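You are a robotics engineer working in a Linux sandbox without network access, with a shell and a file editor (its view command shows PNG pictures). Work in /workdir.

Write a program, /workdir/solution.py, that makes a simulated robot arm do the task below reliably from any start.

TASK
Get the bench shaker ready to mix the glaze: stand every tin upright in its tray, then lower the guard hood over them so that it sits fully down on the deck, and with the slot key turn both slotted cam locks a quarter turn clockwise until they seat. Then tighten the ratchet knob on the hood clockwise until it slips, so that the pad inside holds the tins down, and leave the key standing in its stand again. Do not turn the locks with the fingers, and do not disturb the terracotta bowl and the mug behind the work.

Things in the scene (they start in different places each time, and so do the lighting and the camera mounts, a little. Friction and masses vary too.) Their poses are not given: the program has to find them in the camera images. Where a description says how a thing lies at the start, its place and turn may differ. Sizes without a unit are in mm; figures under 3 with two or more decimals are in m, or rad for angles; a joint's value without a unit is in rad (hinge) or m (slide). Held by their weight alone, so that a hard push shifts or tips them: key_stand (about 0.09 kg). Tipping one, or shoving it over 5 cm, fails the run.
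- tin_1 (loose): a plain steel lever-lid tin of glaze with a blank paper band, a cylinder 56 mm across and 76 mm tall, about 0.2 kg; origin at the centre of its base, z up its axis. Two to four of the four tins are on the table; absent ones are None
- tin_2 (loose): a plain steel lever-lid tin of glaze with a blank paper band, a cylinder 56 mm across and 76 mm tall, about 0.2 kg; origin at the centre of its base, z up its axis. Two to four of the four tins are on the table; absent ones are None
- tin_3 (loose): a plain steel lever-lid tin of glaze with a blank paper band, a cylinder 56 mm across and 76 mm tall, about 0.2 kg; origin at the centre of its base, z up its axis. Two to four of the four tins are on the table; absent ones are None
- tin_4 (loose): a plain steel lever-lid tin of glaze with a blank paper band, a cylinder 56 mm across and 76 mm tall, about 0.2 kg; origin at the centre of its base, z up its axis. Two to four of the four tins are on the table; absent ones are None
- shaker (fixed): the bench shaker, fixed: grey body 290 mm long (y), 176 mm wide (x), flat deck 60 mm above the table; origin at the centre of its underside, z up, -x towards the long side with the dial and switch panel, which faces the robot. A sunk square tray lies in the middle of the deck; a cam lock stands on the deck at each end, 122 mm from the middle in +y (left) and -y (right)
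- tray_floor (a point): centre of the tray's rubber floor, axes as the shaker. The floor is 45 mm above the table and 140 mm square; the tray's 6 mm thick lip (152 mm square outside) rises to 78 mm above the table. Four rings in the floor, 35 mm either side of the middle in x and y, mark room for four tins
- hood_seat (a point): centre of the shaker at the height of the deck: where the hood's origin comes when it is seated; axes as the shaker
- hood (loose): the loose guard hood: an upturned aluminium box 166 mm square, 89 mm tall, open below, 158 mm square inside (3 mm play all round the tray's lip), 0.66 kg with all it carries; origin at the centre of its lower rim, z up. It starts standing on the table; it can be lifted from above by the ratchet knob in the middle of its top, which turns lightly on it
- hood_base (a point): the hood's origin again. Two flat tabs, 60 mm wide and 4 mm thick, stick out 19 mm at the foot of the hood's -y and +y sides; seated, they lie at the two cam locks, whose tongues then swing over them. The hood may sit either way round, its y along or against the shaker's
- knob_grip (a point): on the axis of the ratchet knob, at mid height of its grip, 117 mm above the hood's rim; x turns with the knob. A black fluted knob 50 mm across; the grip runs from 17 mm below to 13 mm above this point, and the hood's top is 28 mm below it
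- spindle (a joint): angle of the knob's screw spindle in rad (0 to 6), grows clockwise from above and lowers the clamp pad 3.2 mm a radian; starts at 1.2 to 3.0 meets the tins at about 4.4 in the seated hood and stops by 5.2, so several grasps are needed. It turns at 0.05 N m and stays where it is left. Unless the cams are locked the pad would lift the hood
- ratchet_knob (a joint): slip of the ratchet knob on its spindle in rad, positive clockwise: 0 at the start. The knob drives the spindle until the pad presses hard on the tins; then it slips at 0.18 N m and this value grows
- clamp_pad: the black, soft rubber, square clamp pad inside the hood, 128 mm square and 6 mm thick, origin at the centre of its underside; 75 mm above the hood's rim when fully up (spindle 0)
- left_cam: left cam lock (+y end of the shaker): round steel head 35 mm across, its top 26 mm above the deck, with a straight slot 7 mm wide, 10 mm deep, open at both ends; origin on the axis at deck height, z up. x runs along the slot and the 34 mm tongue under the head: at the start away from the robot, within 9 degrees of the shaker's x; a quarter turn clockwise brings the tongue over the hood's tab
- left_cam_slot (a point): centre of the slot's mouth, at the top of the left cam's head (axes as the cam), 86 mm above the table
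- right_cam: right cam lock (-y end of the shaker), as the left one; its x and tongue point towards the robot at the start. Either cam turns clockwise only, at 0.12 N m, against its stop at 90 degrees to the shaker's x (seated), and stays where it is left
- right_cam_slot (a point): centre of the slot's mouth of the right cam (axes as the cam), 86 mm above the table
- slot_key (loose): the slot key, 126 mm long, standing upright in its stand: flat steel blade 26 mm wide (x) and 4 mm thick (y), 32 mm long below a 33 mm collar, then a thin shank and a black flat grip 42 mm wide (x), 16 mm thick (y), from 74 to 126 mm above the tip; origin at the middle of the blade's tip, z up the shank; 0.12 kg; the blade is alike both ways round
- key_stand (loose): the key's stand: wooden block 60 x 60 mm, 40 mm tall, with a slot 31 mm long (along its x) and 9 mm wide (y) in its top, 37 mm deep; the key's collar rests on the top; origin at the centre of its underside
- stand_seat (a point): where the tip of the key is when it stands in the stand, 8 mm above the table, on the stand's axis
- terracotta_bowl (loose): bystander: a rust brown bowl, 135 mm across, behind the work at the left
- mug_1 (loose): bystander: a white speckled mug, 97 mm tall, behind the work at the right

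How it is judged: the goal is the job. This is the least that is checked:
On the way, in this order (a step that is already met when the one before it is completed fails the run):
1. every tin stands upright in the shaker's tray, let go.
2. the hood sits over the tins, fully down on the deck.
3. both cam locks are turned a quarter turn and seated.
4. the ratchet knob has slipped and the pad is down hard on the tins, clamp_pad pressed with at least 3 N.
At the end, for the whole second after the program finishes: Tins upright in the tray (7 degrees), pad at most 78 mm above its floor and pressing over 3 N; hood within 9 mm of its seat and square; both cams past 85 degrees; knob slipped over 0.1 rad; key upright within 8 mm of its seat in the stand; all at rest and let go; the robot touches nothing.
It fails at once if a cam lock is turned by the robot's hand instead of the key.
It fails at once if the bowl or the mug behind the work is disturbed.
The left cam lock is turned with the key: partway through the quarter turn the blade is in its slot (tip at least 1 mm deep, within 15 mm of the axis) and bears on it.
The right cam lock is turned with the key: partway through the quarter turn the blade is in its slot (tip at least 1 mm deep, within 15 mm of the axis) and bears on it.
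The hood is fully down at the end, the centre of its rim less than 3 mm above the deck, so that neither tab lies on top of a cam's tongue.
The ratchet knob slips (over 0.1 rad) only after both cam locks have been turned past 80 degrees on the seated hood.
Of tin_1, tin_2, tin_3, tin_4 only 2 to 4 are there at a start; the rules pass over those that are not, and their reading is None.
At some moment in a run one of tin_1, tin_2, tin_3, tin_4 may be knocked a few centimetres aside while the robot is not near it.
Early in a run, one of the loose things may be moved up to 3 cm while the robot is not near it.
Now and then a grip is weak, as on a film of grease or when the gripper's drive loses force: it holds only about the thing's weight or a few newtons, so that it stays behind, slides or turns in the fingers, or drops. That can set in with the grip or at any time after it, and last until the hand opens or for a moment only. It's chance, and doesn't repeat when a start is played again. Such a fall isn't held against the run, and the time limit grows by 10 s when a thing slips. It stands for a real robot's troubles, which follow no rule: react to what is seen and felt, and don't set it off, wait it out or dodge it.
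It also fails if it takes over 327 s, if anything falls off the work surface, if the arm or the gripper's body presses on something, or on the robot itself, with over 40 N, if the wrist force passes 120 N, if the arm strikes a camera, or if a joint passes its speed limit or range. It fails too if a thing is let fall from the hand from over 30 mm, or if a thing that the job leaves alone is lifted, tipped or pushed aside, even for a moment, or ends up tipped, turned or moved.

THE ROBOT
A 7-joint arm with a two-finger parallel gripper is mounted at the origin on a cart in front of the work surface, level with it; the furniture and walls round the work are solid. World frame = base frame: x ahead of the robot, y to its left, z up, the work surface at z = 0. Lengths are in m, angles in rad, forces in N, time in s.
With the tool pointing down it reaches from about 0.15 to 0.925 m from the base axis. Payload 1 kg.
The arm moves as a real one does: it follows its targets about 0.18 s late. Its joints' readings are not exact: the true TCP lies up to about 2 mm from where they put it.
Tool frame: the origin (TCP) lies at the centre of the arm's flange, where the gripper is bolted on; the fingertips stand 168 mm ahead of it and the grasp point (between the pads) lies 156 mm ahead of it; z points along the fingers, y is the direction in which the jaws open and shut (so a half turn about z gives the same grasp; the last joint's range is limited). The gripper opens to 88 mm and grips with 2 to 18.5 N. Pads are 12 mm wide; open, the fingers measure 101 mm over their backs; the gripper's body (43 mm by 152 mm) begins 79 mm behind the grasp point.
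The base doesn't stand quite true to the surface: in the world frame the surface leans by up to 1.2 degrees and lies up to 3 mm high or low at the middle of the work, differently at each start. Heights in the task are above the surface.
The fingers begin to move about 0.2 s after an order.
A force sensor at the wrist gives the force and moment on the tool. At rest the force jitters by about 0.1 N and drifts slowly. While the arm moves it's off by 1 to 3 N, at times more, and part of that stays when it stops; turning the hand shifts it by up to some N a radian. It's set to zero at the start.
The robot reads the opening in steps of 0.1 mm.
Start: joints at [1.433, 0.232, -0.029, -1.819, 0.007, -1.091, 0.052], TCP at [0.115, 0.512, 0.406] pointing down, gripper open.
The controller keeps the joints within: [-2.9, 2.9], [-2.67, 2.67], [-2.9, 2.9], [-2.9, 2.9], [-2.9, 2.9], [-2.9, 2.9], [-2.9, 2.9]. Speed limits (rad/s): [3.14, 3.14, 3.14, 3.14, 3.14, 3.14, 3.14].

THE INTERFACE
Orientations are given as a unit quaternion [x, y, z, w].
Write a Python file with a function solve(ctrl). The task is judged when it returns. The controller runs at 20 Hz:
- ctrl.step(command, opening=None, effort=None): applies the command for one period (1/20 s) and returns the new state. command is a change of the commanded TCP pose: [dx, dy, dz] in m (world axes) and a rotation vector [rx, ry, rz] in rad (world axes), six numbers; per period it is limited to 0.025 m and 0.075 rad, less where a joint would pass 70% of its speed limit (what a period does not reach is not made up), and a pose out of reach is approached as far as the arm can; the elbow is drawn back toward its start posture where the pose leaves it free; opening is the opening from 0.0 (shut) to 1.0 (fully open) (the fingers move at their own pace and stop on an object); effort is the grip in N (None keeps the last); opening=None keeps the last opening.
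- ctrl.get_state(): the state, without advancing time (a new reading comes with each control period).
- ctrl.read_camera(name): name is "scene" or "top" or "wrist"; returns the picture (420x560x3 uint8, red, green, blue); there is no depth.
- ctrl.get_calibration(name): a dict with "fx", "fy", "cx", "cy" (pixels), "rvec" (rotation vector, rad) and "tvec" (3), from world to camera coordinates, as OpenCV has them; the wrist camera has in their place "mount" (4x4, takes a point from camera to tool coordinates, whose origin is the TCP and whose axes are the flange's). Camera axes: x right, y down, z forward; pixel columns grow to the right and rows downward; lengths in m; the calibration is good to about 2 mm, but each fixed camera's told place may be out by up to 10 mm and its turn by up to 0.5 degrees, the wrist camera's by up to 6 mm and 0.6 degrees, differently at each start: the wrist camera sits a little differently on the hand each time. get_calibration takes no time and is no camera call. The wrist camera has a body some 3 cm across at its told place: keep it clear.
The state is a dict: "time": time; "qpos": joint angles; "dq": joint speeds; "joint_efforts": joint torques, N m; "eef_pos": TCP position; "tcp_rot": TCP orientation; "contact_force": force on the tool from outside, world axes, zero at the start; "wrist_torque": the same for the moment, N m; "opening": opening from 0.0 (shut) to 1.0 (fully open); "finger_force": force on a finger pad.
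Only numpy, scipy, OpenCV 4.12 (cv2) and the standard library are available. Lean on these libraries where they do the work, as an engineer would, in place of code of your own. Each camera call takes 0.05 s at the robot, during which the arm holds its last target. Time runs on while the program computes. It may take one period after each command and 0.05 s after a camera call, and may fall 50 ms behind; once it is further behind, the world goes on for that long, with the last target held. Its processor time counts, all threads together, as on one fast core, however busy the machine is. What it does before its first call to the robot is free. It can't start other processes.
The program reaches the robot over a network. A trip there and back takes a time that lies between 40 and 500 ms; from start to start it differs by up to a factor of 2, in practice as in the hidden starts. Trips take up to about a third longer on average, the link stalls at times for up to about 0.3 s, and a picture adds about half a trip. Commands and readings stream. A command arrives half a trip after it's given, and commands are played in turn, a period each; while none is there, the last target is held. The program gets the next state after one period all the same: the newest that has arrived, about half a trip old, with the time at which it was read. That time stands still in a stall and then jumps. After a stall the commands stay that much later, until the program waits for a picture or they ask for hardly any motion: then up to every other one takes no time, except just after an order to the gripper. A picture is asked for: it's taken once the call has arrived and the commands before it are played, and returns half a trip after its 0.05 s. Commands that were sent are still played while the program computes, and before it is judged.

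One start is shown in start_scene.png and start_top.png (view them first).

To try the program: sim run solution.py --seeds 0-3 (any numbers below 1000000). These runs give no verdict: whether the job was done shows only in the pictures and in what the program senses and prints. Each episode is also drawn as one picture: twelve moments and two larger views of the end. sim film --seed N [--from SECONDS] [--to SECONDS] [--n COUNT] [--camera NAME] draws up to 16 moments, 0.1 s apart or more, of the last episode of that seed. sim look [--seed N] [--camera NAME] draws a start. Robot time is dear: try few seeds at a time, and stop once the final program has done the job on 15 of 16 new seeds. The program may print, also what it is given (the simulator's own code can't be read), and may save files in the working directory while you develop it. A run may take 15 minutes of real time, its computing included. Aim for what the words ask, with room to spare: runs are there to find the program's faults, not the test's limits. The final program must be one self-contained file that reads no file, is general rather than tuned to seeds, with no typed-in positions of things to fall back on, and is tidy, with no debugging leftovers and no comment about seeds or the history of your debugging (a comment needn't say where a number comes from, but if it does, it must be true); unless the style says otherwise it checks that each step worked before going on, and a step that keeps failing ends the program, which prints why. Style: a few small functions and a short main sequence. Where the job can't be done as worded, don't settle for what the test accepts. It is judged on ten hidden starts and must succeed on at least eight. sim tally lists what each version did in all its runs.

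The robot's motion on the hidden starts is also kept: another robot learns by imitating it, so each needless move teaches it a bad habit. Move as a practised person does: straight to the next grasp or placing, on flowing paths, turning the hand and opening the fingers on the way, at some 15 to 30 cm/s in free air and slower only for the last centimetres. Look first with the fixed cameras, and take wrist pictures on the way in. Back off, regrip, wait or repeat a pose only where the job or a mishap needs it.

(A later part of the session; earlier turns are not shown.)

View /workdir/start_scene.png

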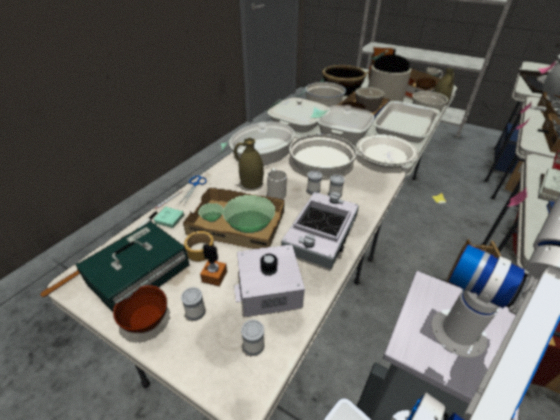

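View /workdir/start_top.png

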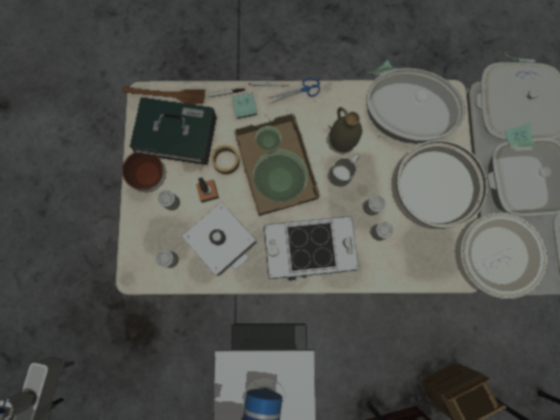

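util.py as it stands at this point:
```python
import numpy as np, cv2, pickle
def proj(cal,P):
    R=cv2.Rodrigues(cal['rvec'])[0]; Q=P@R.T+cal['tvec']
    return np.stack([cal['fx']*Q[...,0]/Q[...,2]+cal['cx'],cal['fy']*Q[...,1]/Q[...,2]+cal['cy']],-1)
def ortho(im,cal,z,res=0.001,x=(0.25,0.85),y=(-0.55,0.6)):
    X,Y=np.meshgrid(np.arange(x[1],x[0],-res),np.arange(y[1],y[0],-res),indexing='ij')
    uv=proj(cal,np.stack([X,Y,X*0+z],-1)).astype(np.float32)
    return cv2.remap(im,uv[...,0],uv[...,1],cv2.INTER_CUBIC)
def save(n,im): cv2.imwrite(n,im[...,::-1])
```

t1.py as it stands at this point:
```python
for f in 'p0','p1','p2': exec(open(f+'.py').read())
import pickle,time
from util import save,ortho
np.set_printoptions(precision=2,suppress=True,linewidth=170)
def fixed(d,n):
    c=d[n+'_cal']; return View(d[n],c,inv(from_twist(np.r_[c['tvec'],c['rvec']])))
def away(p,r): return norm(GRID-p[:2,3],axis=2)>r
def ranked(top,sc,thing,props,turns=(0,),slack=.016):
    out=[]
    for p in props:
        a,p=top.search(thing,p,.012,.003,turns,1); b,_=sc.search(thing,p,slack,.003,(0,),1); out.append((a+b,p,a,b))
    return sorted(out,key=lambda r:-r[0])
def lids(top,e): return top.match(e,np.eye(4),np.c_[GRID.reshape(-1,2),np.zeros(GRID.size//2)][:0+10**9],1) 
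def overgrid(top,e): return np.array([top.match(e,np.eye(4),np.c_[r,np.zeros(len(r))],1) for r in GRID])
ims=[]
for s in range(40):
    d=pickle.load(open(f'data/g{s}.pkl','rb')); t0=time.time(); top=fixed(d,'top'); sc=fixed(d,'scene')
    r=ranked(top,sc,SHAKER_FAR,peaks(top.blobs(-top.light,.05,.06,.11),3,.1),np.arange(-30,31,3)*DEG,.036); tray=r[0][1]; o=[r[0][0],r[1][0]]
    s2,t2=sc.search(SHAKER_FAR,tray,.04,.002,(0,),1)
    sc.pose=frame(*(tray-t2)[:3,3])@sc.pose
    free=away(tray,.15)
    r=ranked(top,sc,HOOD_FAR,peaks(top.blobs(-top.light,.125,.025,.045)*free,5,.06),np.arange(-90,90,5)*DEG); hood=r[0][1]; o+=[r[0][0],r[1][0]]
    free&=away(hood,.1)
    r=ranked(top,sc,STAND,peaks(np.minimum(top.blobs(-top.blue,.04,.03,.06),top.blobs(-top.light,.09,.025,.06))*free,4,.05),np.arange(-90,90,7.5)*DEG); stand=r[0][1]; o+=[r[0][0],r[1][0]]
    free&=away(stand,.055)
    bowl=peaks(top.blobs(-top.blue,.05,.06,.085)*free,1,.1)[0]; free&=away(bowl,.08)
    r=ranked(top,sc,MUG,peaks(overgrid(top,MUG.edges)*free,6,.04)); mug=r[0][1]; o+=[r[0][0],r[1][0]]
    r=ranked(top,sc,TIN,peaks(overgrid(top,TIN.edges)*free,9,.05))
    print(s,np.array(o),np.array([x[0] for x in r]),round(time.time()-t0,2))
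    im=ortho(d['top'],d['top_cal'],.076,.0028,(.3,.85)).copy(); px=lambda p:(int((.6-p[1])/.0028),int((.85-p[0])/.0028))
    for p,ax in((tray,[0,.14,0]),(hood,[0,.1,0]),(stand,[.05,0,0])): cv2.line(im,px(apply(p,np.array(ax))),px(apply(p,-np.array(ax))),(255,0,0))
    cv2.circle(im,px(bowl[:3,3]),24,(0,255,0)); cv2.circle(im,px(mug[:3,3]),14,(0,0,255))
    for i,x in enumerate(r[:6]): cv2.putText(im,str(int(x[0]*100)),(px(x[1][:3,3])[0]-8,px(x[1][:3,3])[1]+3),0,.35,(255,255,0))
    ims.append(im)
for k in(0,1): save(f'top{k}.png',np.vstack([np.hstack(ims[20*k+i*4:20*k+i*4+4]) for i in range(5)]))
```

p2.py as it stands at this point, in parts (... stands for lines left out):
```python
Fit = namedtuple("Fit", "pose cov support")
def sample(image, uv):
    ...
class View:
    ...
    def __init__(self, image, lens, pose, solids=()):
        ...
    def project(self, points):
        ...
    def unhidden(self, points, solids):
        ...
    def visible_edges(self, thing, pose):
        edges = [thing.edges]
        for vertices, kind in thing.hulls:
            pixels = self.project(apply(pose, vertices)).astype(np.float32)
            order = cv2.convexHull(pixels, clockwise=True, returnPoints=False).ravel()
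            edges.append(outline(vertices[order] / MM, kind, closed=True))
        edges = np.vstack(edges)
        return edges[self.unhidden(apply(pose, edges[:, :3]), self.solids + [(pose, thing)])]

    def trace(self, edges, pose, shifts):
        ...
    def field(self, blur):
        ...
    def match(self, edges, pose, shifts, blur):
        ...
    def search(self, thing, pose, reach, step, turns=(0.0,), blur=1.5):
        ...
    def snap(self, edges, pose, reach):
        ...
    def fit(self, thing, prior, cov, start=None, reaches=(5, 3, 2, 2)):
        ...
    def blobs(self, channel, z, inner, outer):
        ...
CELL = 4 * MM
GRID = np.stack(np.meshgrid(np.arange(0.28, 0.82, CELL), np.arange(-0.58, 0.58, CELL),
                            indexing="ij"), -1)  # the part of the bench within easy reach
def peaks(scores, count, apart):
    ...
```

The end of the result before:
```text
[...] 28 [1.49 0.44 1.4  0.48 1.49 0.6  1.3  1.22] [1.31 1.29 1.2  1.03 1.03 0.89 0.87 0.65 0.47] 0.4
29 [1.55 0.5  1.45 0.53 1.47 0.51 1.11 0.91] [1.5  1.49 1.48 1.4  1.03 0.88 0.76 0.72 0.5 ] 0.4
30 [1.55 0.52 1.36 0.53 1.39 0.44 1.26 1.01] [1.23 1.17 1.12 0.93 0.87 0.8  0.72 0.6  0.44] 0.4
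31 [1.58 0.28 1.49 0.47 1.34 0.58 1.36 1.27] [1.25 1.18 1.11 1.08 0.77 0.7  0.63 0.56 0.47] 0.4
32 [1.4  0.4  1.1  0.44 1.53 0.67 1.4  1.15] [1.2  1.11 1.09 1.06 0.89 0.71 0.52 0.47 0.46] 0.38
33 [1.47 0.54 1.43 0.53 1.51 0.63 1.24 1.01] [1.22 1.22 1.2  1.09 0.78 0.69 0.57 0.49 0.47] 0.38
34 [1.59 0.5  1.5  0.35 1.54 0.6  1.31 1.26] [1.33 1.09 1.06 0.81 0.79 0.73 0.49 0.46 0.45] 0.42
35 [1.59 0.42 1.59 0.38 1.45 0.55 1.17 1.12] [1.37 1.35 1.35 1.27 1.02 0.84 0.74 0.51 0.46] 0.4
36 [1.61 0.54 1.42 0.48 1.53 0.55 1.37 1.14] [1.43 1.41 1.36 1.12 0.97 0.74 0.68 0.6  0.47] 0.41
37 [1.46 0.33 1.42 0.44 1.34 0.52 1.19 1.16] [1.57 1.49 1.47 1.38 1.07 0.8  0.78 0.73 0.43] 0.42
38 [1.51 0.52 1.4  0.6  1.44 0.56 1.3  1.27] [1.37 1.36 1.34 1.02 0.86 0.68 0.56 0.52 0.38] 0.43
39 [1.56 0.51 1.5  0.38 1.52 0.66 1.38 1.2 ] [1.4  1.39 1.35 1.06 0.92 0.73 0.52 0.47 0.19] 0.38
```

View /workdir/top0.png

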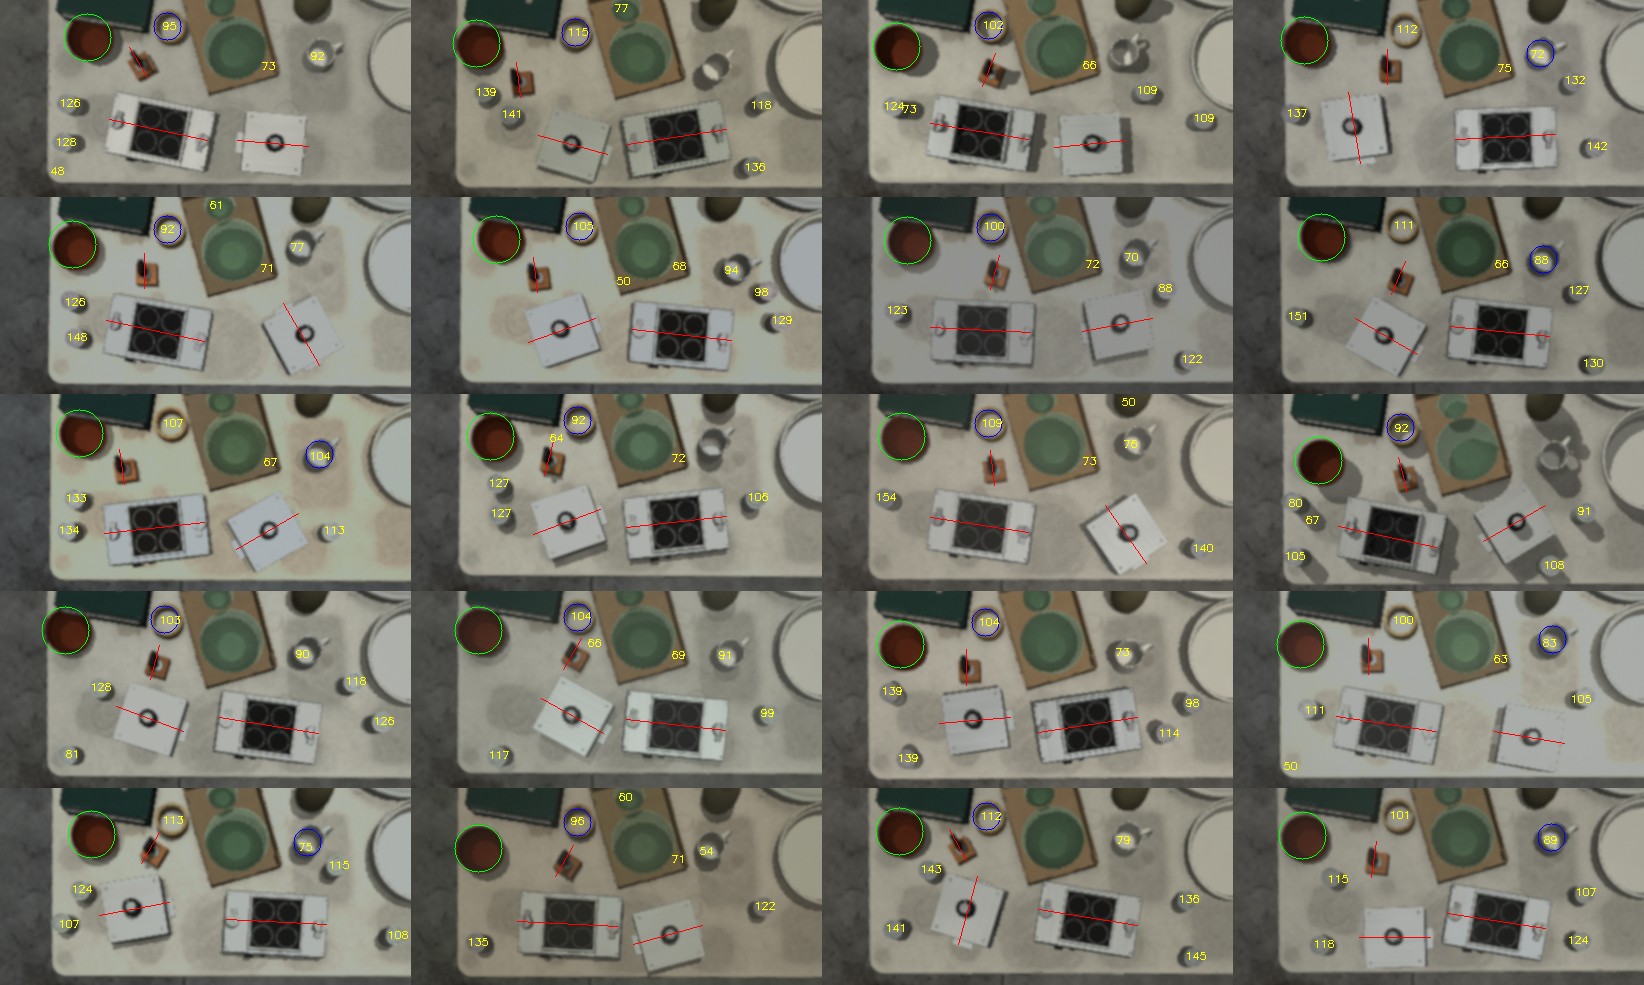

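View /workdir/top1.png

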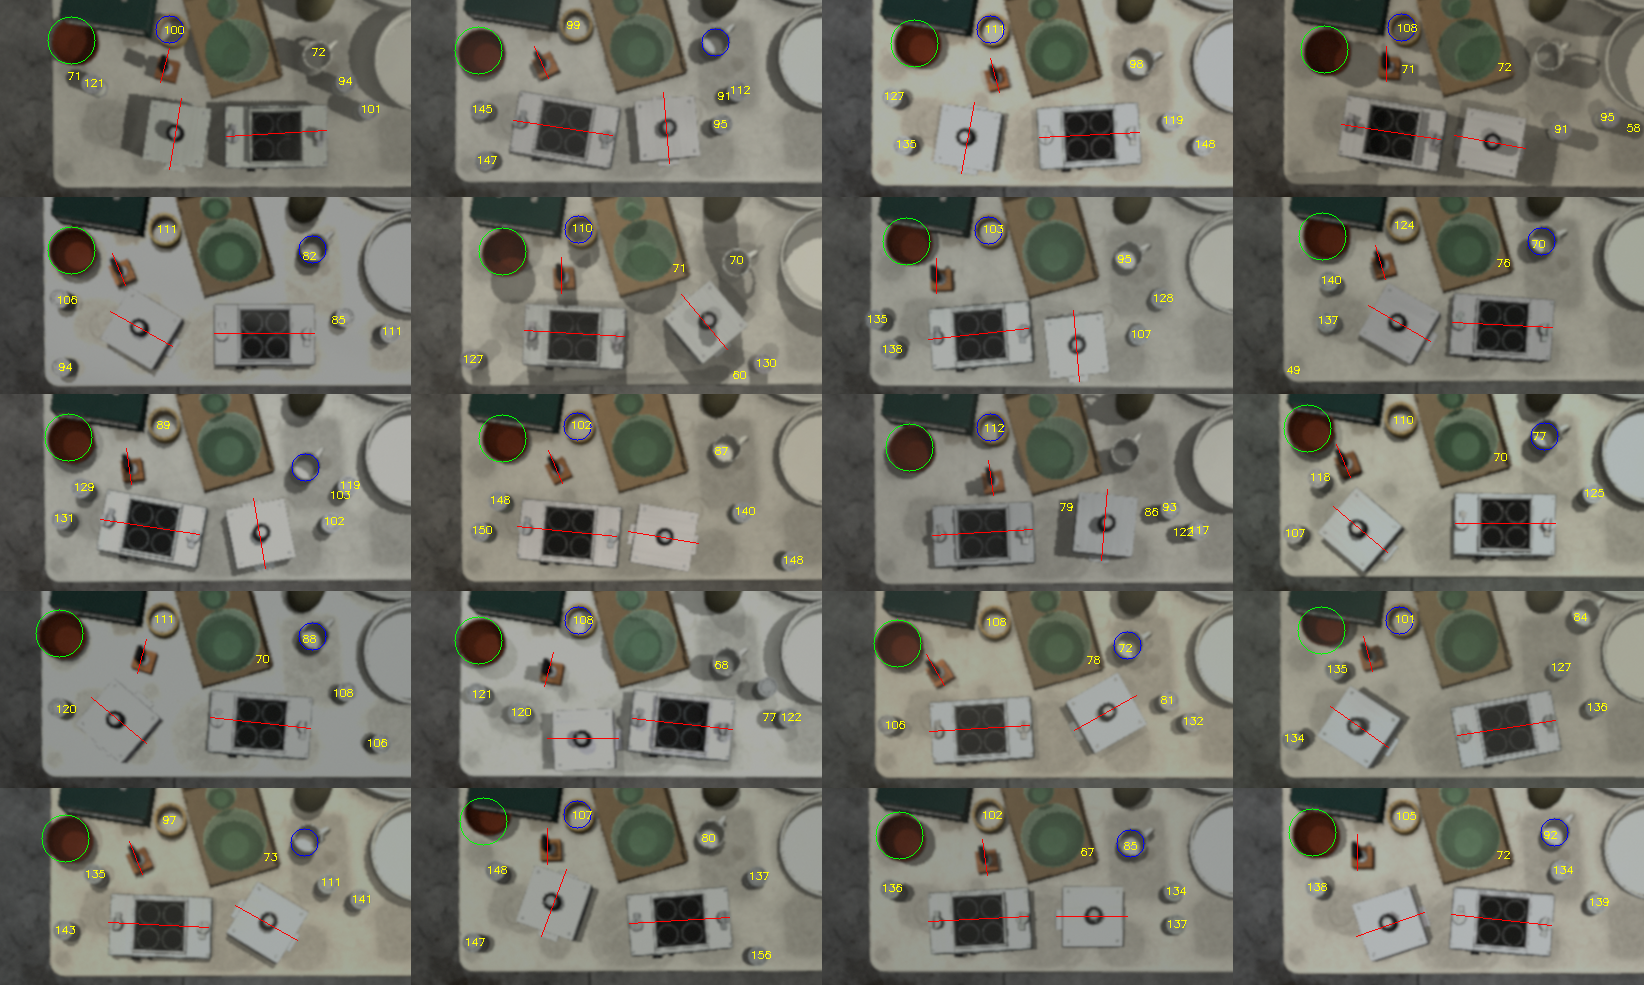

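```bash
cd /workdir; python3 - <<'E'
s=open('t1.py').read()
a=s.index("    r=ranked(top,sc,MUG"); b=s.index("    print(s,")
s=s[:a]+'''    r=ranked(top,sc,MUG,peaks(overgrid(top,MUG.edges)*free*(GRID[...,1]<0),6,.04),slack=.024); mug=r[0][1]; o=[r[0][0],r[1][0]]
    free&=away(mug,.06)
    st=[np.clip(v.blobs(v.blue,.076,.022,.04)/.05,-1,1) for v in(top,sc)]
    plan=sample(top.blue,top.project(np.dstack([GRID,np.full(GRID.shape[:2],.05)]))); warm=cv2.blur((plan<np.median(plan)-.12).astype(np.float32),(23,23))
    free&=warm<.25
    st[1]=cv2.dilate(st[1],np.ones((9,9)))
    r=ranked(top,sc,TIN,peaks((overgrid(top,TIN.edges)+.3*st[0]+.3*st[1])*free,10,.035),slack=.024)
    cell=lambda p:tuple(np.clip(np.round((p[:2,3]-GRID[0,0])/CELL).astype(int),0,np.array(GRID.shape[:2])-1))
    r=sorted([(x[0]+.3*st[0][cell(x[1])]+.3*st[1][cell(x[1])],x[1],x[2],x[3],st[0][cell(x[1])],st[1][cell(x[1])]) for x in r],key=lambda x:-x[0])
    k=[]
    for x in r:
        if all(gap(x[1],y[1])>.055 for y in k): k.append(x)
    r=k
    n=[2,4,3,3,2,2,3,3,3,3,2,4,4,2,4,2,4,2,4,4,3,4,4,2,4,2,4,2,4,4,2,3,3,4,3,4,4,4,3,3][s]
    print(s,np.array(o),n,np.array([x[0] for x in r[:n]]),np.array([x[0] for x in r[n:n+2]]),np.array(r[n-1][2:]),np.array(r[n][2:]))
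'''+s[s.index("    im=ortho"):]
open('t1.py','w').write(s)
E
python3 t1.py
```

View /workdir/top0.png

View /workdir/top1.png

```text
0 [1.01 0.87] 2 [1.89 1.87] [1.15 1.1 ] [0.61 0.65 1.   1.  ] [0.52 0.3  1.   0.09]
1 [1.18 1.1 ] 4 [2.02 1.99 1.96 1.79] [1.79 1.06] [0.68 0.52 1.   1.  ] [0.6  0.6  0.98 1.  ]
2 [0.74 0.66] 3 [1.8  1.69 1.66] [1.1  1.02] [0.69 0.47 0.89 0.78] [0.21 0.29 1.   1.  ]
3 [1.2  0.92] 3 [2.03 1.93 1.92] [1.7  1.12] [0.64 0.68 1.   1.  ] [0.64 0.46 1.   1.  ]
4 [1.19 1.08] 2 [2.06 1.99] [1.06 1.01] [0.68 0.82 0.62 1.  ] [0.21 0.24 1.   1.  ]
5 [1.16 1.08] 2 [1.86 1.46] [1.1  1.05] [0.41 0.55 0.64 1.  ] [0.25 0.25 1.   1.  ]
6 [1.24 1.05] 3 [1.79 1.72 1.4 ] [1.35 1.09] [0.38 0.51 0.71 1.  ] [0.57 0.43 1.   0.15]
7 [1.23 1.  ] 3 [1.98 1.83 1.7 ] [1.7  1.12] [0.66 0.44 1.   1.  ] [0.57 0.7  0.73 0.66]
8 [1.36 0.93] 3 [1.94 1.93 1.74] [1.1  0.83] [0.63 0.51 1.   1.  ] [0.23 0.27 1.   1.  ]
9 [1.14 0.92] 3 [1.88 1.87 1.66] [1.31 1.09] [0.53 0.54 1.   1.  ] [0.49 0.4  1.   0.4 ]
10 [0.95 0.82] 2 [2.14 2.01] [1.5  1.05] [0.67 0.73 1.   1.  ] [0.71 0.38 1.   0.35]
11 [0.87 0.86] 4 [1.76 1.63 1.6  1.51] [1.2 1.1] [0.58 0.34 0.97 1.  ] [0.34 0.25 1.   1.  ]
12 [1.1  0.97] 4 [1.86 1.85 1.82 1.66] [1.65 1.08] [0.45 0.73 0.87 0.74] [0.6  0.44 1.   1.  ]
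13 [1.03 0.57] 2 [1.68 1.51] [1.44 1.09] [0.66 0.42 1.   0.42] [0.37 0.62 0.68 0.82]
14 [0.84 0.83] 4 [2.   2.   1.74 1.59] [1.58 1.17] [0.6 0.4 1.  1. ] [0.58 0.4  1.   1.  ]
15 [1.23 1.02] 2 [1.48 1.28] [1.03 0.9 ] [ 0.46  0.6  -0.16  0.89] [0.2  0.3  0.79 1.  ]
16 [1.48 1.24] 4 [1.74 1.67 1.6  1.46] [1.2  1.13] [0.37 0.7  0.31 1.  ] [0.31 0.28 1.   1.  ]
17 [1.11 1.05] 2 [1.95 1.83] [1.14 1.09] [0.52 0.71 1.   1.  ] [0.33 0.21 1.   1.  ]
18 [1.1  0.97] 4 [2.05 2.03 2.01 1.96] [1.68 1.07] [0.71 0.65 1.   1.  ] [0.65 0.44 1.   1.  ]
19 [1.12 0.89] 4 [1.86 1.77 1.66 1.65] [1.51 1.07] [0.63 0.43 1.   1.  ] [0.43 0.64 0.73 0.74]
20 [0.68 0.67] 3 [1.82 1.62 1.51] [0.97 0.88] [0.36 0.58 0.88 1.  ] [0.15 0.23 0.99 1.  ]
21 [1.25 0.96] 4 [2.07 2.05 1.73 1.63] [1.56 1.03] [0.74 0.29 1.   1.  ] [0.56 0.4  1.   1.  ]
22 [1.27 0.99] 4 [2.09 1.96 1.81 1.8 ] [1.23 1.14] [0.64 0.55 1.   1.  ] [0.31 0.32 1.   1.  ]
23 [0.87 0.68] 2 [1.56 1.52] [1.09 1.08] [0.58 0.34 1.   1.  ] [0.23 0.27 1.   1.  ]
24 [1.47 1.24] 4 [1.69 1.31 1.13 1.12] [1.09 0.73] [0.32 0.2  1.   1.  ] [0.21 0.28 1.   1.  ]
25 [1.02 0.82] 2 [1.9  1.87] [1.63 1.17] [0.53 0.75 1.   1.  ] [0.53 0.49 1.   1.  ]
26 [1.21 1.06] 4 [1.98 1.93 1.89 1.67] [1.06 1.03] [0.63 0.44 1.   1.  ] [0.21 0.24 1.   1.  ]
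27 [1.25 1.07] 2 [2.01 1.97] [1.81 1.12] [0.66 0.72 1.   1.  ] [0.65 0.56 1.   1.  ]
28 [1.35 1.22] 4 [1.91 1.89 1.79 1.63] [1.09 0.72] [0.47 0.56 1.   1.  ] [0.24 0.25 1.   1.  ]
29 [0.95 0.94] 4 [2.1  2.09 2.08 2.  ] [1.48 1.2 ] [0.65 0.75 1.   1.  ] [0.64 0.4  1.   0.48]
30 [1.01 0.97] 2 [1.74 1.45] [1.23 1.15] [0.46 0.48 0.81 0.89] [0.32 0.3  1.   1.  ]
31 [1.36 1.08] 3 [1.72 1.7  1.69] [1.5  1.08] [0.45 0.73 0.72 0.99] [0.51 0.57 0.59 0.82]
32 [1.4  1.07] 3 [1.62 1.61 1.43] [1.4  1.07] [ 0.51  0.73 -0.17  0.8 ] [ 0.45  0.76 -0.01  0.65]
33 [1.01 0.95] 4 [1.84 1.75 1.7  1.32] [1.12 1.05] [0.45 0.52 0.53 0.61] [0.35 0.17 1.   1.  ]
34 [1.31 1.07] 3 [1.91 1.83 1.66] [1.3  1.11] [0.71 0.46 1.   0.63] [0.51 0.3  0.73 0.91]
35 [1.12 0.88] 4 [1.97 1.93 1.87 1.84] [1.34 1.06] [0.55 0.8  0.65 1.  ] [0.73 0.29 1.   0.05]
36 [1.37 1.16] 4 [2.01 1.99 1.96 1.72] [1.08 1.03] [0.59 0.53 1.   1.  ] [0.22 0.26 1.   1.  ]
37 [1.16 0.96] 4 [2.17 2.09 2.06 1.98] [1.6  1.09] [0.72 0.66 1.   1.  ] [0.63 0.37 1.   1.  ]
38 [1.3 0.7] 3 [1.94 1.85 1.85] [1.56 1.26] [0.65 0.71 0.61 1.  ] [0.54 0.42 1.   1.  ]
39 [1.38 0.89] 3 [2.   1.99 1.95] [1.47 1.11] [0.71 0.64 1.   1.  ] [0.52 0.35 1.   1.  ]
```

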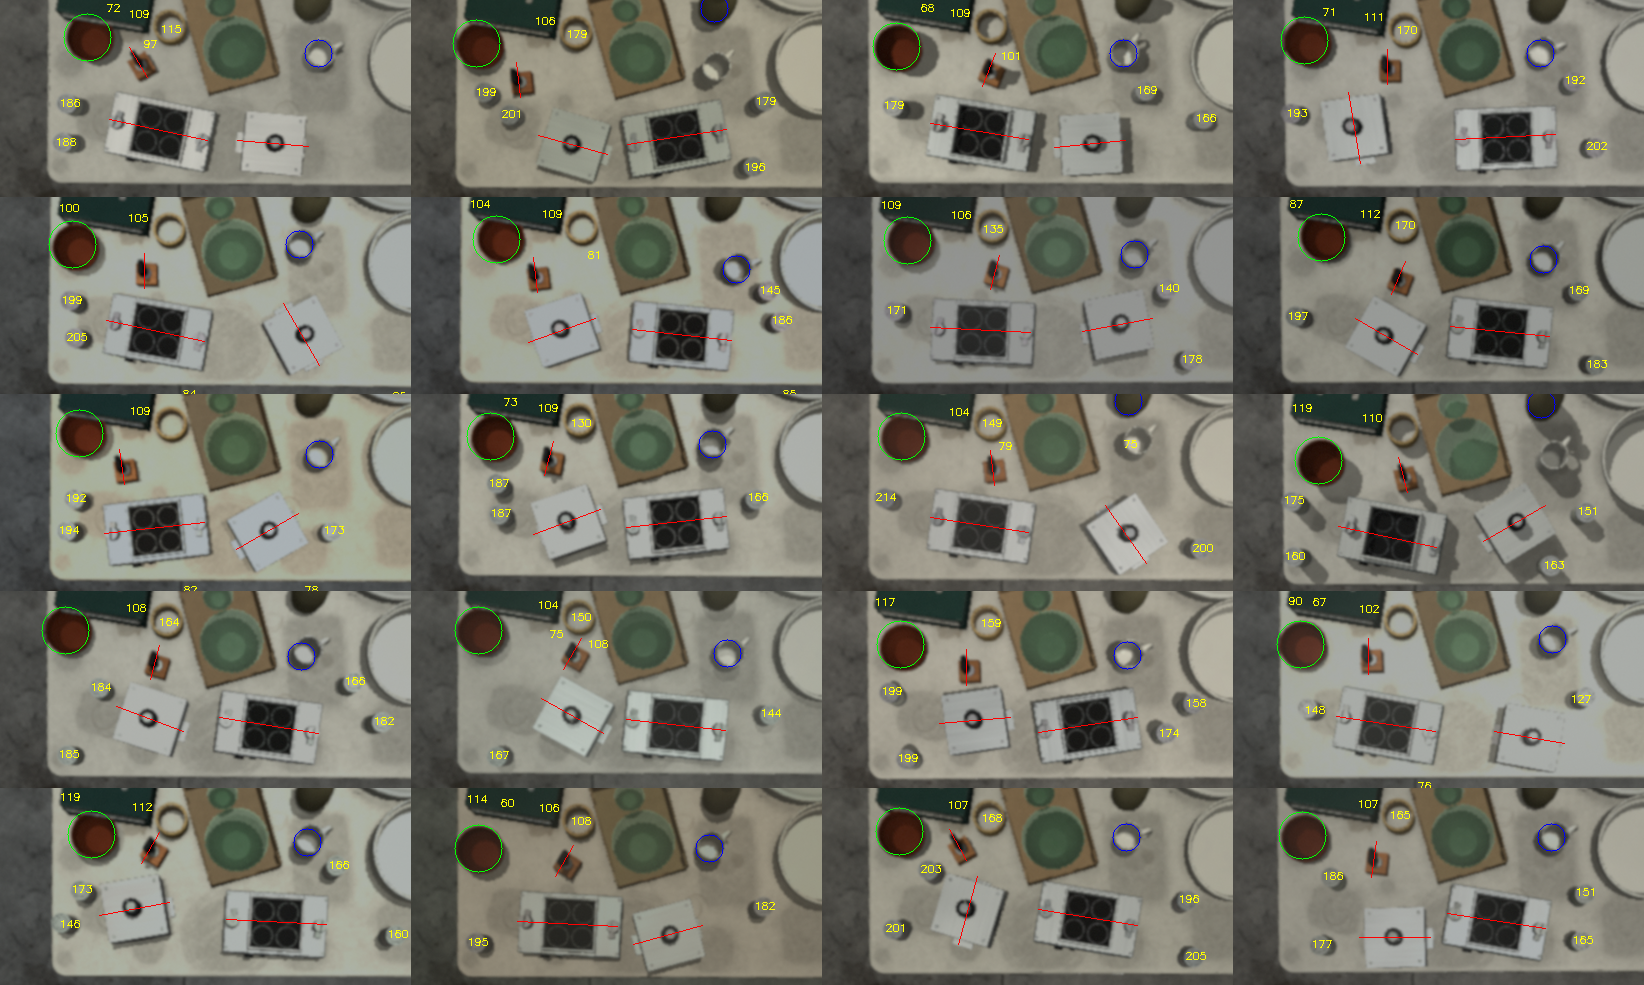

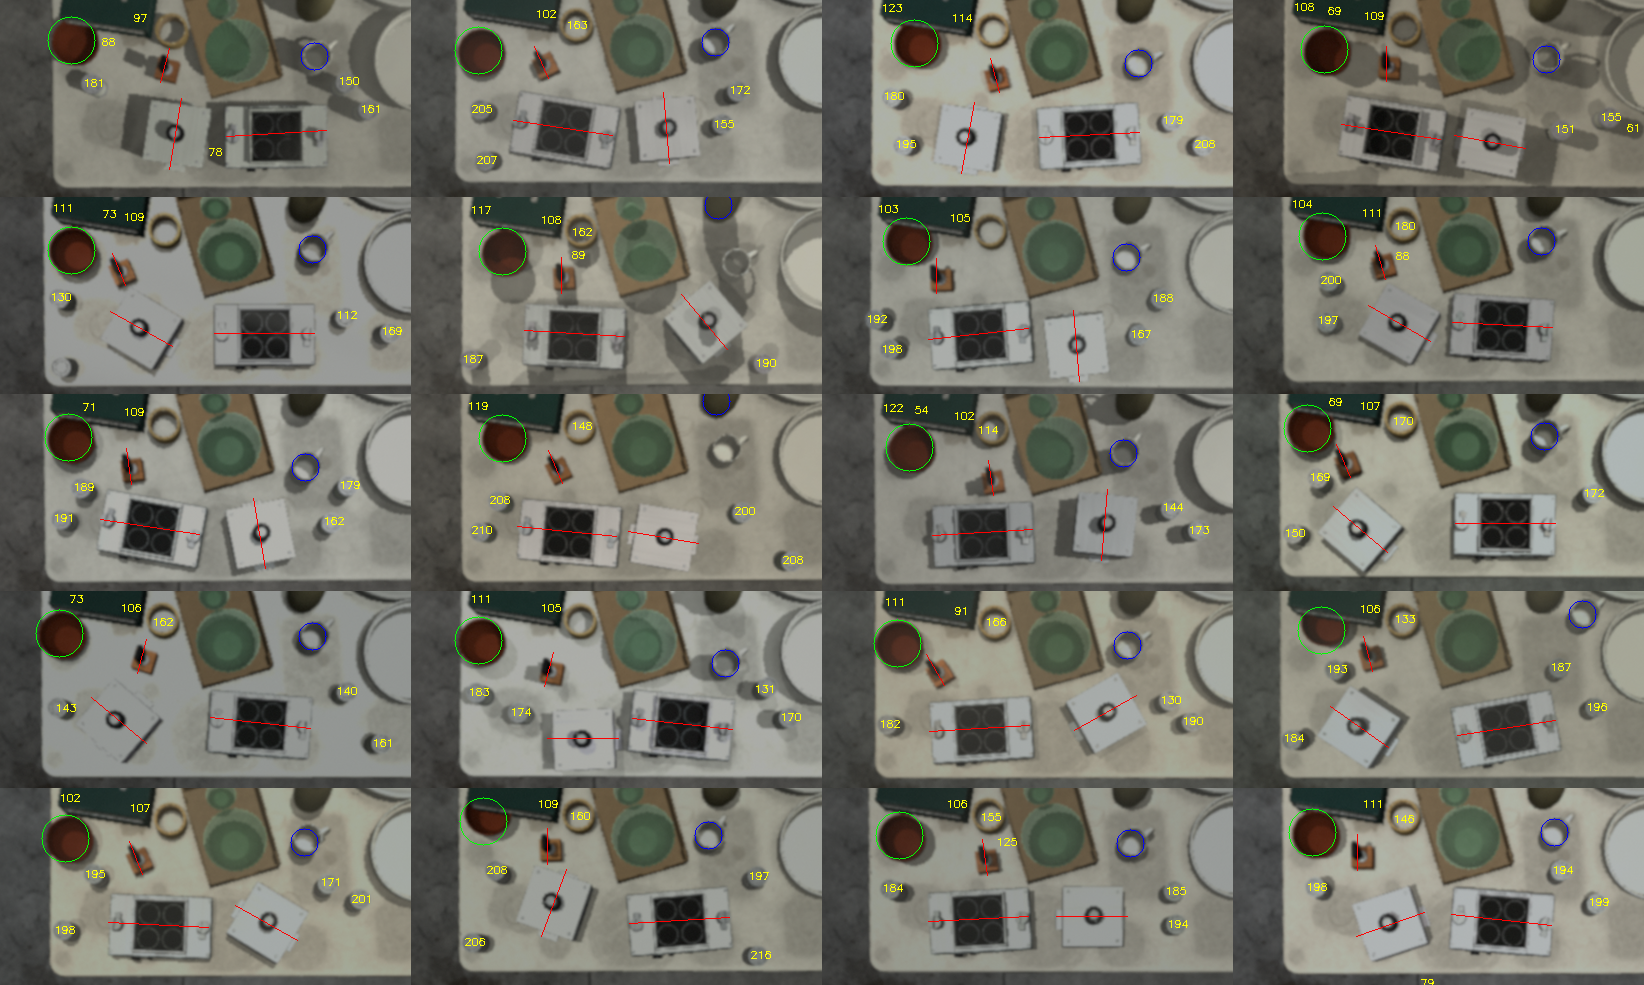

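```bash
cd /workdir; cat > t2.py <<'E'
for f in 'p0','p1','p2': exec(open(f+'.py').read())
import pickle
from util import save
np.set_printoptions(precision=2,suppress=True,linewidth=170)
TH=frame(z=.156)@np.diag([1,-1,-1,1.])
def pads(w,hx,t,lo,hi): return shape([],[(np.array([(x,s*y,z) for x in(-hx,hx) for y in(w/2,w/2+t) for z in(lo,hi)])*MM,DARK_INSIDE) for s in(1,-1)])
D=[pickle.load(open(f'data/g{s}.pkl','rb')) for s in range(40)]
V=[View(d['wrist'],d['wrist_cal'],inv(TH)@d['wrist_cal']['mount']) for d in D]
def run(p,show=False):
    P=pads(*p); out=[];ims=[]
    for v,d in zip(V,D):
        b=max((v.search(P,frame(z=z),.007,.0007,blur=1) for z in np.arange(-.006,.0061,.0015)),key=lambda r:r[0])
        f=v.fit(P,np.eye(4),spread(3,3,.3,.3),b[1],(2,2,2)); e=v.visible_edges(P,f.pose); o,fo,_=v.snap(e,f.pose,2)
        out.append(np.r_[b[0],f.support,np.mean(np.minimum(abs(o)+~fo,1)),to_twist(f.pose)*1000])
        if show and len(ims)<8:
            im=cv2.resize((255*(d['wrist']/255)**.6).astype(np.uint8),None,fx=3,fy=3)
            for u in v.project(apply(f.pose,e[:,:3])): cv2.circle(im,tuple(np.round(u*3+1).astype(int)),1,(255,0,0))
            ims.append(im[760:1100,280:1100])
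    if show: save('a.png',np.vstack([np.hstack(ims[i:i+2]) for i in(0,2,4,6)])); print(np.array(out))
    return np.mean(out,0)
for hx,t,hi in[(6,2,24),(6,2,28),(6,2,32),(6,2,36),(6,3,32),(6,1,32),(5,2,32),(7,2,32)]: print(hx,t,hi,run((88,hx,t,-12,hi)))
run((88,6,2,-12,32),True)
E
python3 t2.py
```

View /workdir/a.png

```text
6 2 24 [ 0.77  0.83  0.35  0.62 -0.61  3.8   0.83 -0.04  0.1 ]
6 2 28 [ 0.79  0.85  0.34  0.61 -0.61  4.08  0.89 -0.11  0.1 ]
6 2 32 [ 0.82  0.87  0.31  0.6  -0.63  4.3   1.08 -0.15  0.07]
6 2 36 [ 0.83  0.91  0.26  0.57 -0.63  2.98  0.73 -0.09  0.05]
6 3 32 [ 0.82  0.6   0.62 -0.52 -0.5   3.59  0.3  -0.55 -0.16]
6 1 32 [ 0.77  0.62  0.63  1.5  -0.68  3.77  0.49  0.36  0.51]
5 2 32 [ 0.79  0.63  0.62  1.05 -0.55  3.41 -0.08  0.43 -1.02]
7 2 32 [ 0.72  0.58  0.62  0.18 -0.63  3.55 -0.21 -0.09  0.59]
[[ 0.84  0.86  0.29 -2.06 -2.8   5.09  3.71 -0.49  0.03]
 [ 0.83  0.88  0.25 -1.25  3.1   5.36  2.75  0.11 -0.53]
 [ 0.84  0.88  0.33 -2.84 -1.42  4.86  0.06  0.57  1.47]
 [ 0.81  0.88  0.37  1.59 -1.    4.28  2.86  0.18  0.15]
 [ 0.81  0.88  0.26  2.04 -1.02 -0.37  2.07  0.64  1.04]
 [ 0.85  0.86  0.36  5.47 -2.06  2.86  1.85  0.7   1.5 ]
 [ 0.8   0.86  0.35  1.17 -2.61  5.42  2.36  1.12  1.29]
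 [ 0.86  0.84  0.28  0.82  0.73  5.61  1.19  1.04  0.31]
 [ 0.84  0.86  0.28 -0.06  1.43  5.21 -1.08 -0.36 -0.89]
 [ 0.78  0.84  0.29  1.21 -3.17  5.44  0.2  -1.73  0.19]
 [ 0.87  0.88  0.3  -2.46  2.82  1.62  2.99 -0.47 -1.6 ]
 [ 0.83  0.91  0.3  -3.39 -2.36  3.76 -1.27  0.94  2.25]
 [ 0.79  0.9   0.4   3.43 -0.27  5.01  3.13 -0.03  0.45]
 [ 0.78  0.84  0.36  1.15 -3.73  4.13 -0.42 -0.34  0.35]
 [ 0.82  0.84  0.26 -1.3  -2.24  5.45  2.75 -0.77 -0.78]
 [ 0.73  0.83  0.46  2.33  4.59  5.23  1.51  0.82 -0.9 ]
 [ 0.74  0.86  0.32 -1.63  0.26  4.57  0.2   0.63 -0.79]
 [ 0.79  0.84  0.4   5.12  0.4   4.66  0.45 -0.31 -0.47]
 [ 0.79  0.83  0.37 -1.78 -1.53  5.23  0.8   0.31 -0.35]
 [ 0.8   0.91  0.27  0.04  2.44  6.38  2.04 -0.96  1.36]
 [ 0.79  0.84  0.3   1.43 -1.13  4.85  1.55  0.26 -0.51]
 [ 0.83  0.84  0.26  3.02 -1.01  5.4  -2.54 -0.35 -1.17]
 [ 0.85  0.86  0.29 -1.18 -1.68  2.32  0.67 -0.99 -0.75]
 [ 0.83  0.88  0.33  0.35 -1.24  5.77 -0.1   1.66 -0.36]
 [ 0.86  0.86  0.31  5.54  3.53  2.24  1.25 -1.22 -1.53]
 [ 0.85  0.88  0.3  -1.59  2.71  4.85  3.02 -1.07 -1.49]
 [ 0.83  0.86  0.28 -3.09  0.54  5.68  1.21 -0.4  -0.98]
 [ 0.86  0.83  0.31  1.31 -4.35  1.96 -2.26 -0.58 -0.62]
 [ 0.85  0.93  0.27  3.69  1.88  3.99  0.98 -0.74  0.59]
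 [ 0.82  0.88  0.29 -2.22 -1.59  6.59  1.75 -0.43 -0.43]
 [ 0.85  0.83  0.37 -1.99 -0.86  3.66  3.52  0.16  2.39]
 [ 0.83  0.86  0.37  4.51 -4.76  6.22 -0.26  0.93  2.73]
 [ 0.81  0.84  0.31  2.09  0.12  5.9   1.42 -0.91 -0.13]
 [ 0.83  0.86  0.31  6.73 -0.75  2.17  1.08 -0.82  0.51]
 [ 0.84  0.86  0.27 -2.51  1.56  4.69 -1.1  -0.31 -0.88]
 [ 0.86  0.91  0.29 -2.76 -2.15  0.07  1.48 -0.09 -0.8 ]
 [ 0.83  0.91  0.25  1.67 -2.99  3.83  2.67 -1.12  1.99]
 [ 0.86  0.95  0.25 -0.46  0.77  2.66 -0.06 -0.92  0.67]
 [ 0.79  0.83  0.29 -1.4  -1.77  5.57  0.16 -0.76 -0.44]
 [ 0.85  0.86  0.29  3.29 -3.47  3.8   0.81  0.02 -0.24]]
```

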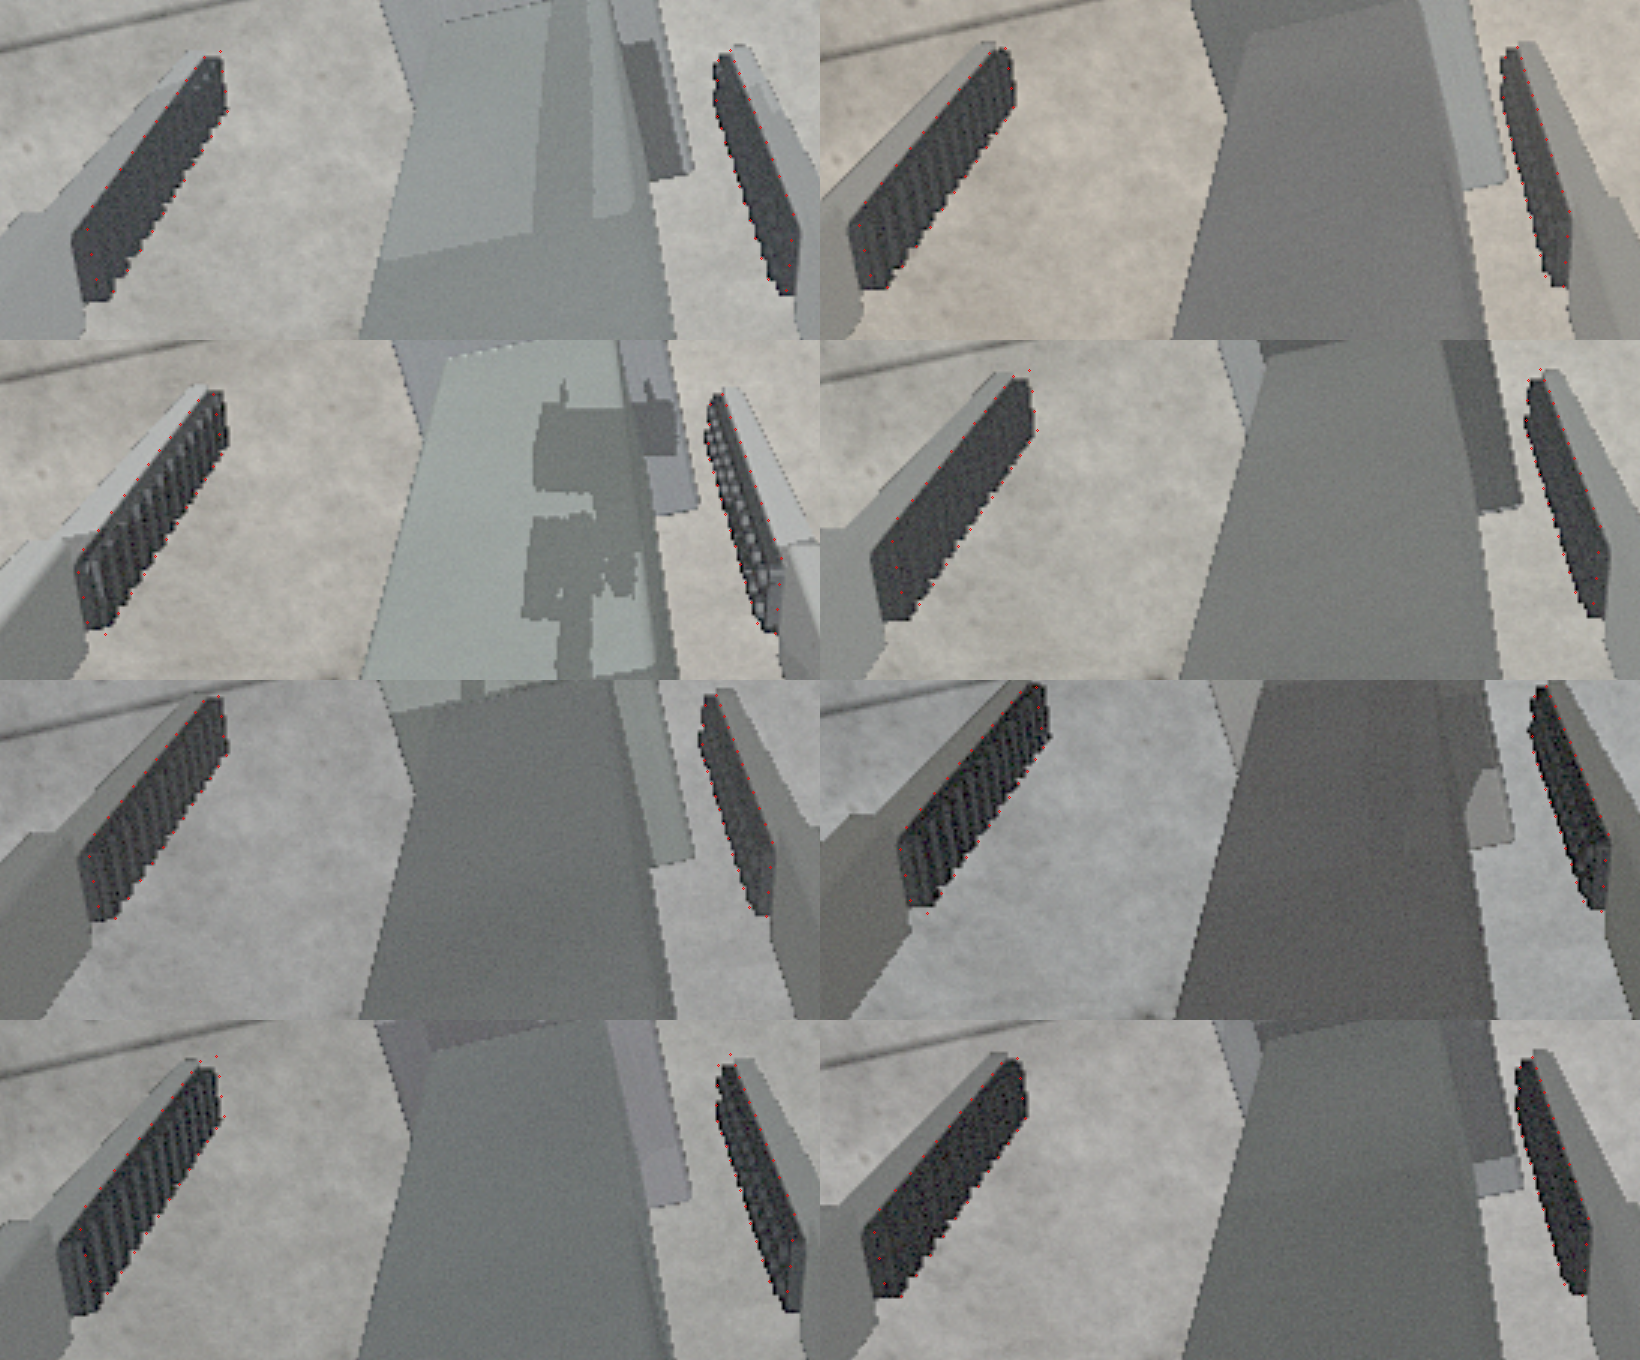

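```bash
cd /workdir; sed -i 's/outline(vertices\[order\] \/ MM, kind, closed=True)/outline(vertices[order] \/ MM, kind, 3.0, closed=True)/' p2.py; python3 - <<'E'
s=open('t2.py').read(); exec(s[:s.index('for hx,t,hi')])
for p in[(88,6,2,-12,38),(88,6,2,-12,40),(88,6,2,-12,42),(88,6,2,-10,38),(88,6,2,-10,40),(88,6,2,-11,39),(88,6,2.3,-11,39),(88,5.7,2.2,-11,39),(88.6,6,2,-11,39),(87.5,6,2.3,-11,39)]: print(p,run(p))
run((88,6,2,-11,39),True)
E
```

```text
(88, 6, 2, -12, 38) [ 0.8   0.87  0.3   0.59 -0.63  1.37  1.68  0.08 -0.38]
(88, 6, 2, -12, 40) [ 0.76  0.82  0.34  0.58 -0.66  0.08  0.54 -0.13 -0.74]
(88, 6, 2, -12, 42) [ 0.73  0.78  0.38  0.57 -0.66  1.27  0.18 -0.08 -0.94]
(88, 6, 2, -10, 38) [ 0.84  0.9   0.28  0.57 -0.67  1.27  0.31  0.23 -0.91]
(88, 6, 2, -10, 40) [ 0.8   0.87  0.31  0.59 -0.63 -0.6   1.61  0.09 -0.46]
(88, 6, 2, -11, 39) [ 0.8   0.87  0.3   0.59 -0.63  0.38  1.66  0.08 -0.44]
(88, 6, 2.3, -11, 39) [ 0.79  0.84  0.41  0.27 -0.56 -0.18  0.83 -0.3   0.12]
(88, 5.7, 2.2, -11, 39) [ 0.8   0.87  0.31  0.48 -0.58  0.05  1.44  0.19  0.21]
(88.6, 6, 2, -11, 39) [ 0.81  0.89  0.29  0.07 -0.51 -0.25  1.78  0.12 -0.34]
(87.5, 6, 2.3, -11, 39) [ 0.78  0.82  0.44  0.71 -0.67  0.31  0.59 -0.35  0.05]
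[[ 0.81  0.85  0.3  -1.99 -2.73  1.91  5.27  0.12  1.33]
 [ 0.79  0.83  0.32 -1.26  3.15  0.98  2.34  1.09 -0.65]
 [ 0.81  0.88  0.31 -2.95 -1.51 -0.9  -0.7   0.38 -0.92]
 [ 0.8   0.86  0.28  1.59 -1.02  2.46  3.15  0.56 -0.28]
 [ 0.79  0.9   0.29  2.01 -0.98 -4.36  2.57  0.93  0.17]
 [ 0.8   0.88  0.3   5.38 -2.15 -2.78  1.14  0.58 -1.1 ]
 [ 0.8   0.84  0.27  1.1  -2.65  4.19  2.65  0.98  1.01]
 [ 0.81  0.85  0.3   0.83  0.77  1.29  0.07  1.47  1.14]
 [ 0.81  0.88  0.3  -0.04  1.38  0.99 -0.75  0.17 -1.98]
 [ 0.74  0.87  0.3   1.28 -3.18  1.37  0.39 -1.24  0.27]
 [ 0.83  0.88  0.29 -2.49  2.88 -2.71  4.29  0.07 -1.82]
 [ 0.81  0.92  0.27 -3.46 -2.42 -2.11 -2.45  0.98  1.07]
 [ 0.78  0.83  0.3   3.31 -0.3   3.5   4.83  0.08 -0.66]
 [ 0.79  0.88  0.29  1.17 -3.7   2.29  0.1  -0.53  0.69]
 [ 0.79  0.86  0.26 -1.29 -2.19  1.03  3.04 -0.29  0.01]
 [ 0.72  0.81  0.37  2.25  4.53  3.65  2.67  1.96 -2.47]
 [ 0.74  0.85  0.29 -1.72  0.23  3.01 -0.03  1.21 -1.67]
 [ 0.79  0.86  0.34  4.97  0.3   3.35 -0.42  0.14 -2.54]
 [ 0.81  0.87  0.29 -1.9  -1.59  3.92  1.08  0.16 -1.81]
 [ 0.76  0.9   0.3   0.03  2.38 -0.13  1.63 -1.45 -1.81]
 [ 0.77  0.85  0.31  1.48 -1.08  2.32  3.01  1.23  0.47]
 [ 0.8   0.91  0.31  3.08 -0.96  1.15 -1.58  0.36  0.7 ]
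 [ 0.81  0.86  0.3  -1.15 -1.57 -2.04  1.97 -0.66  1.59]
 [ 0.81  0.9   0.27  0.24 -1.31  4.66 -0.1   2.11 -1.96]
 [ 0.81  0.85  0.35  5.56  3.59 -2.11  2.3  -0.94 -1.1 ]
 [ 0.8   0.87  0.35 -1.56  2.8   0.77  4.75 -0.92 -1.3 ]
 [ 0.79  0.81  0.35 -3.05  0.52  1.53  3.85  0.92 -2.04]
 [ 0.83  0.86  0.3   1.35 -4.3  -2.39 -1.91 -0.55  1.73]
 [ 0.82  0.92  0.33  3.72  1.82 -2.7   0.1  -1.19 -0.69]
 [ 0.82  0.86  0.27 -2.14 -1.46  2.86  3.07 -0.41  1.66]
 [ 0.8   0.87  0.3  -2.19 -0.94 -2.29  4.92 -1.56 -0.12]
 [ 0.81  0.83  0.36  4.39 -4.93  0.08 -2.69  0.81 -1.55]
 [ 0.78  0.84  0.31  2.14  0.08  2.25  3.55 -0.35 -2.2 ]
 [ 0.81  0.88  0.32  6.76 -0.81 -1.24  3.35 -0.52 -1.86]
 [ 0.81  0.86  0.29 -2.44  1.6   0.44 -0.76  0.13  0.13]
 [ 0.81  0.87  0.3  -2.71 -2.03 -3.69  3.73 -0.28  1.1 ]
 [ 0.81  0.91  0.31  1.69 -3.   -2.84  3.47 -1.75  0.64]
 [ 0.82  0.88  0.29 -0.47  0.75 -3.98  0.49 -1.36 -0.72]
 [ 0.75  0.88  0.28 -1.36 -1.76  1.61  2.11  0.05 -0.91]
 [ 0.81  0.86  0.32  3.34 -3.38 -0.09  1.92  0.67  0.89]]
```

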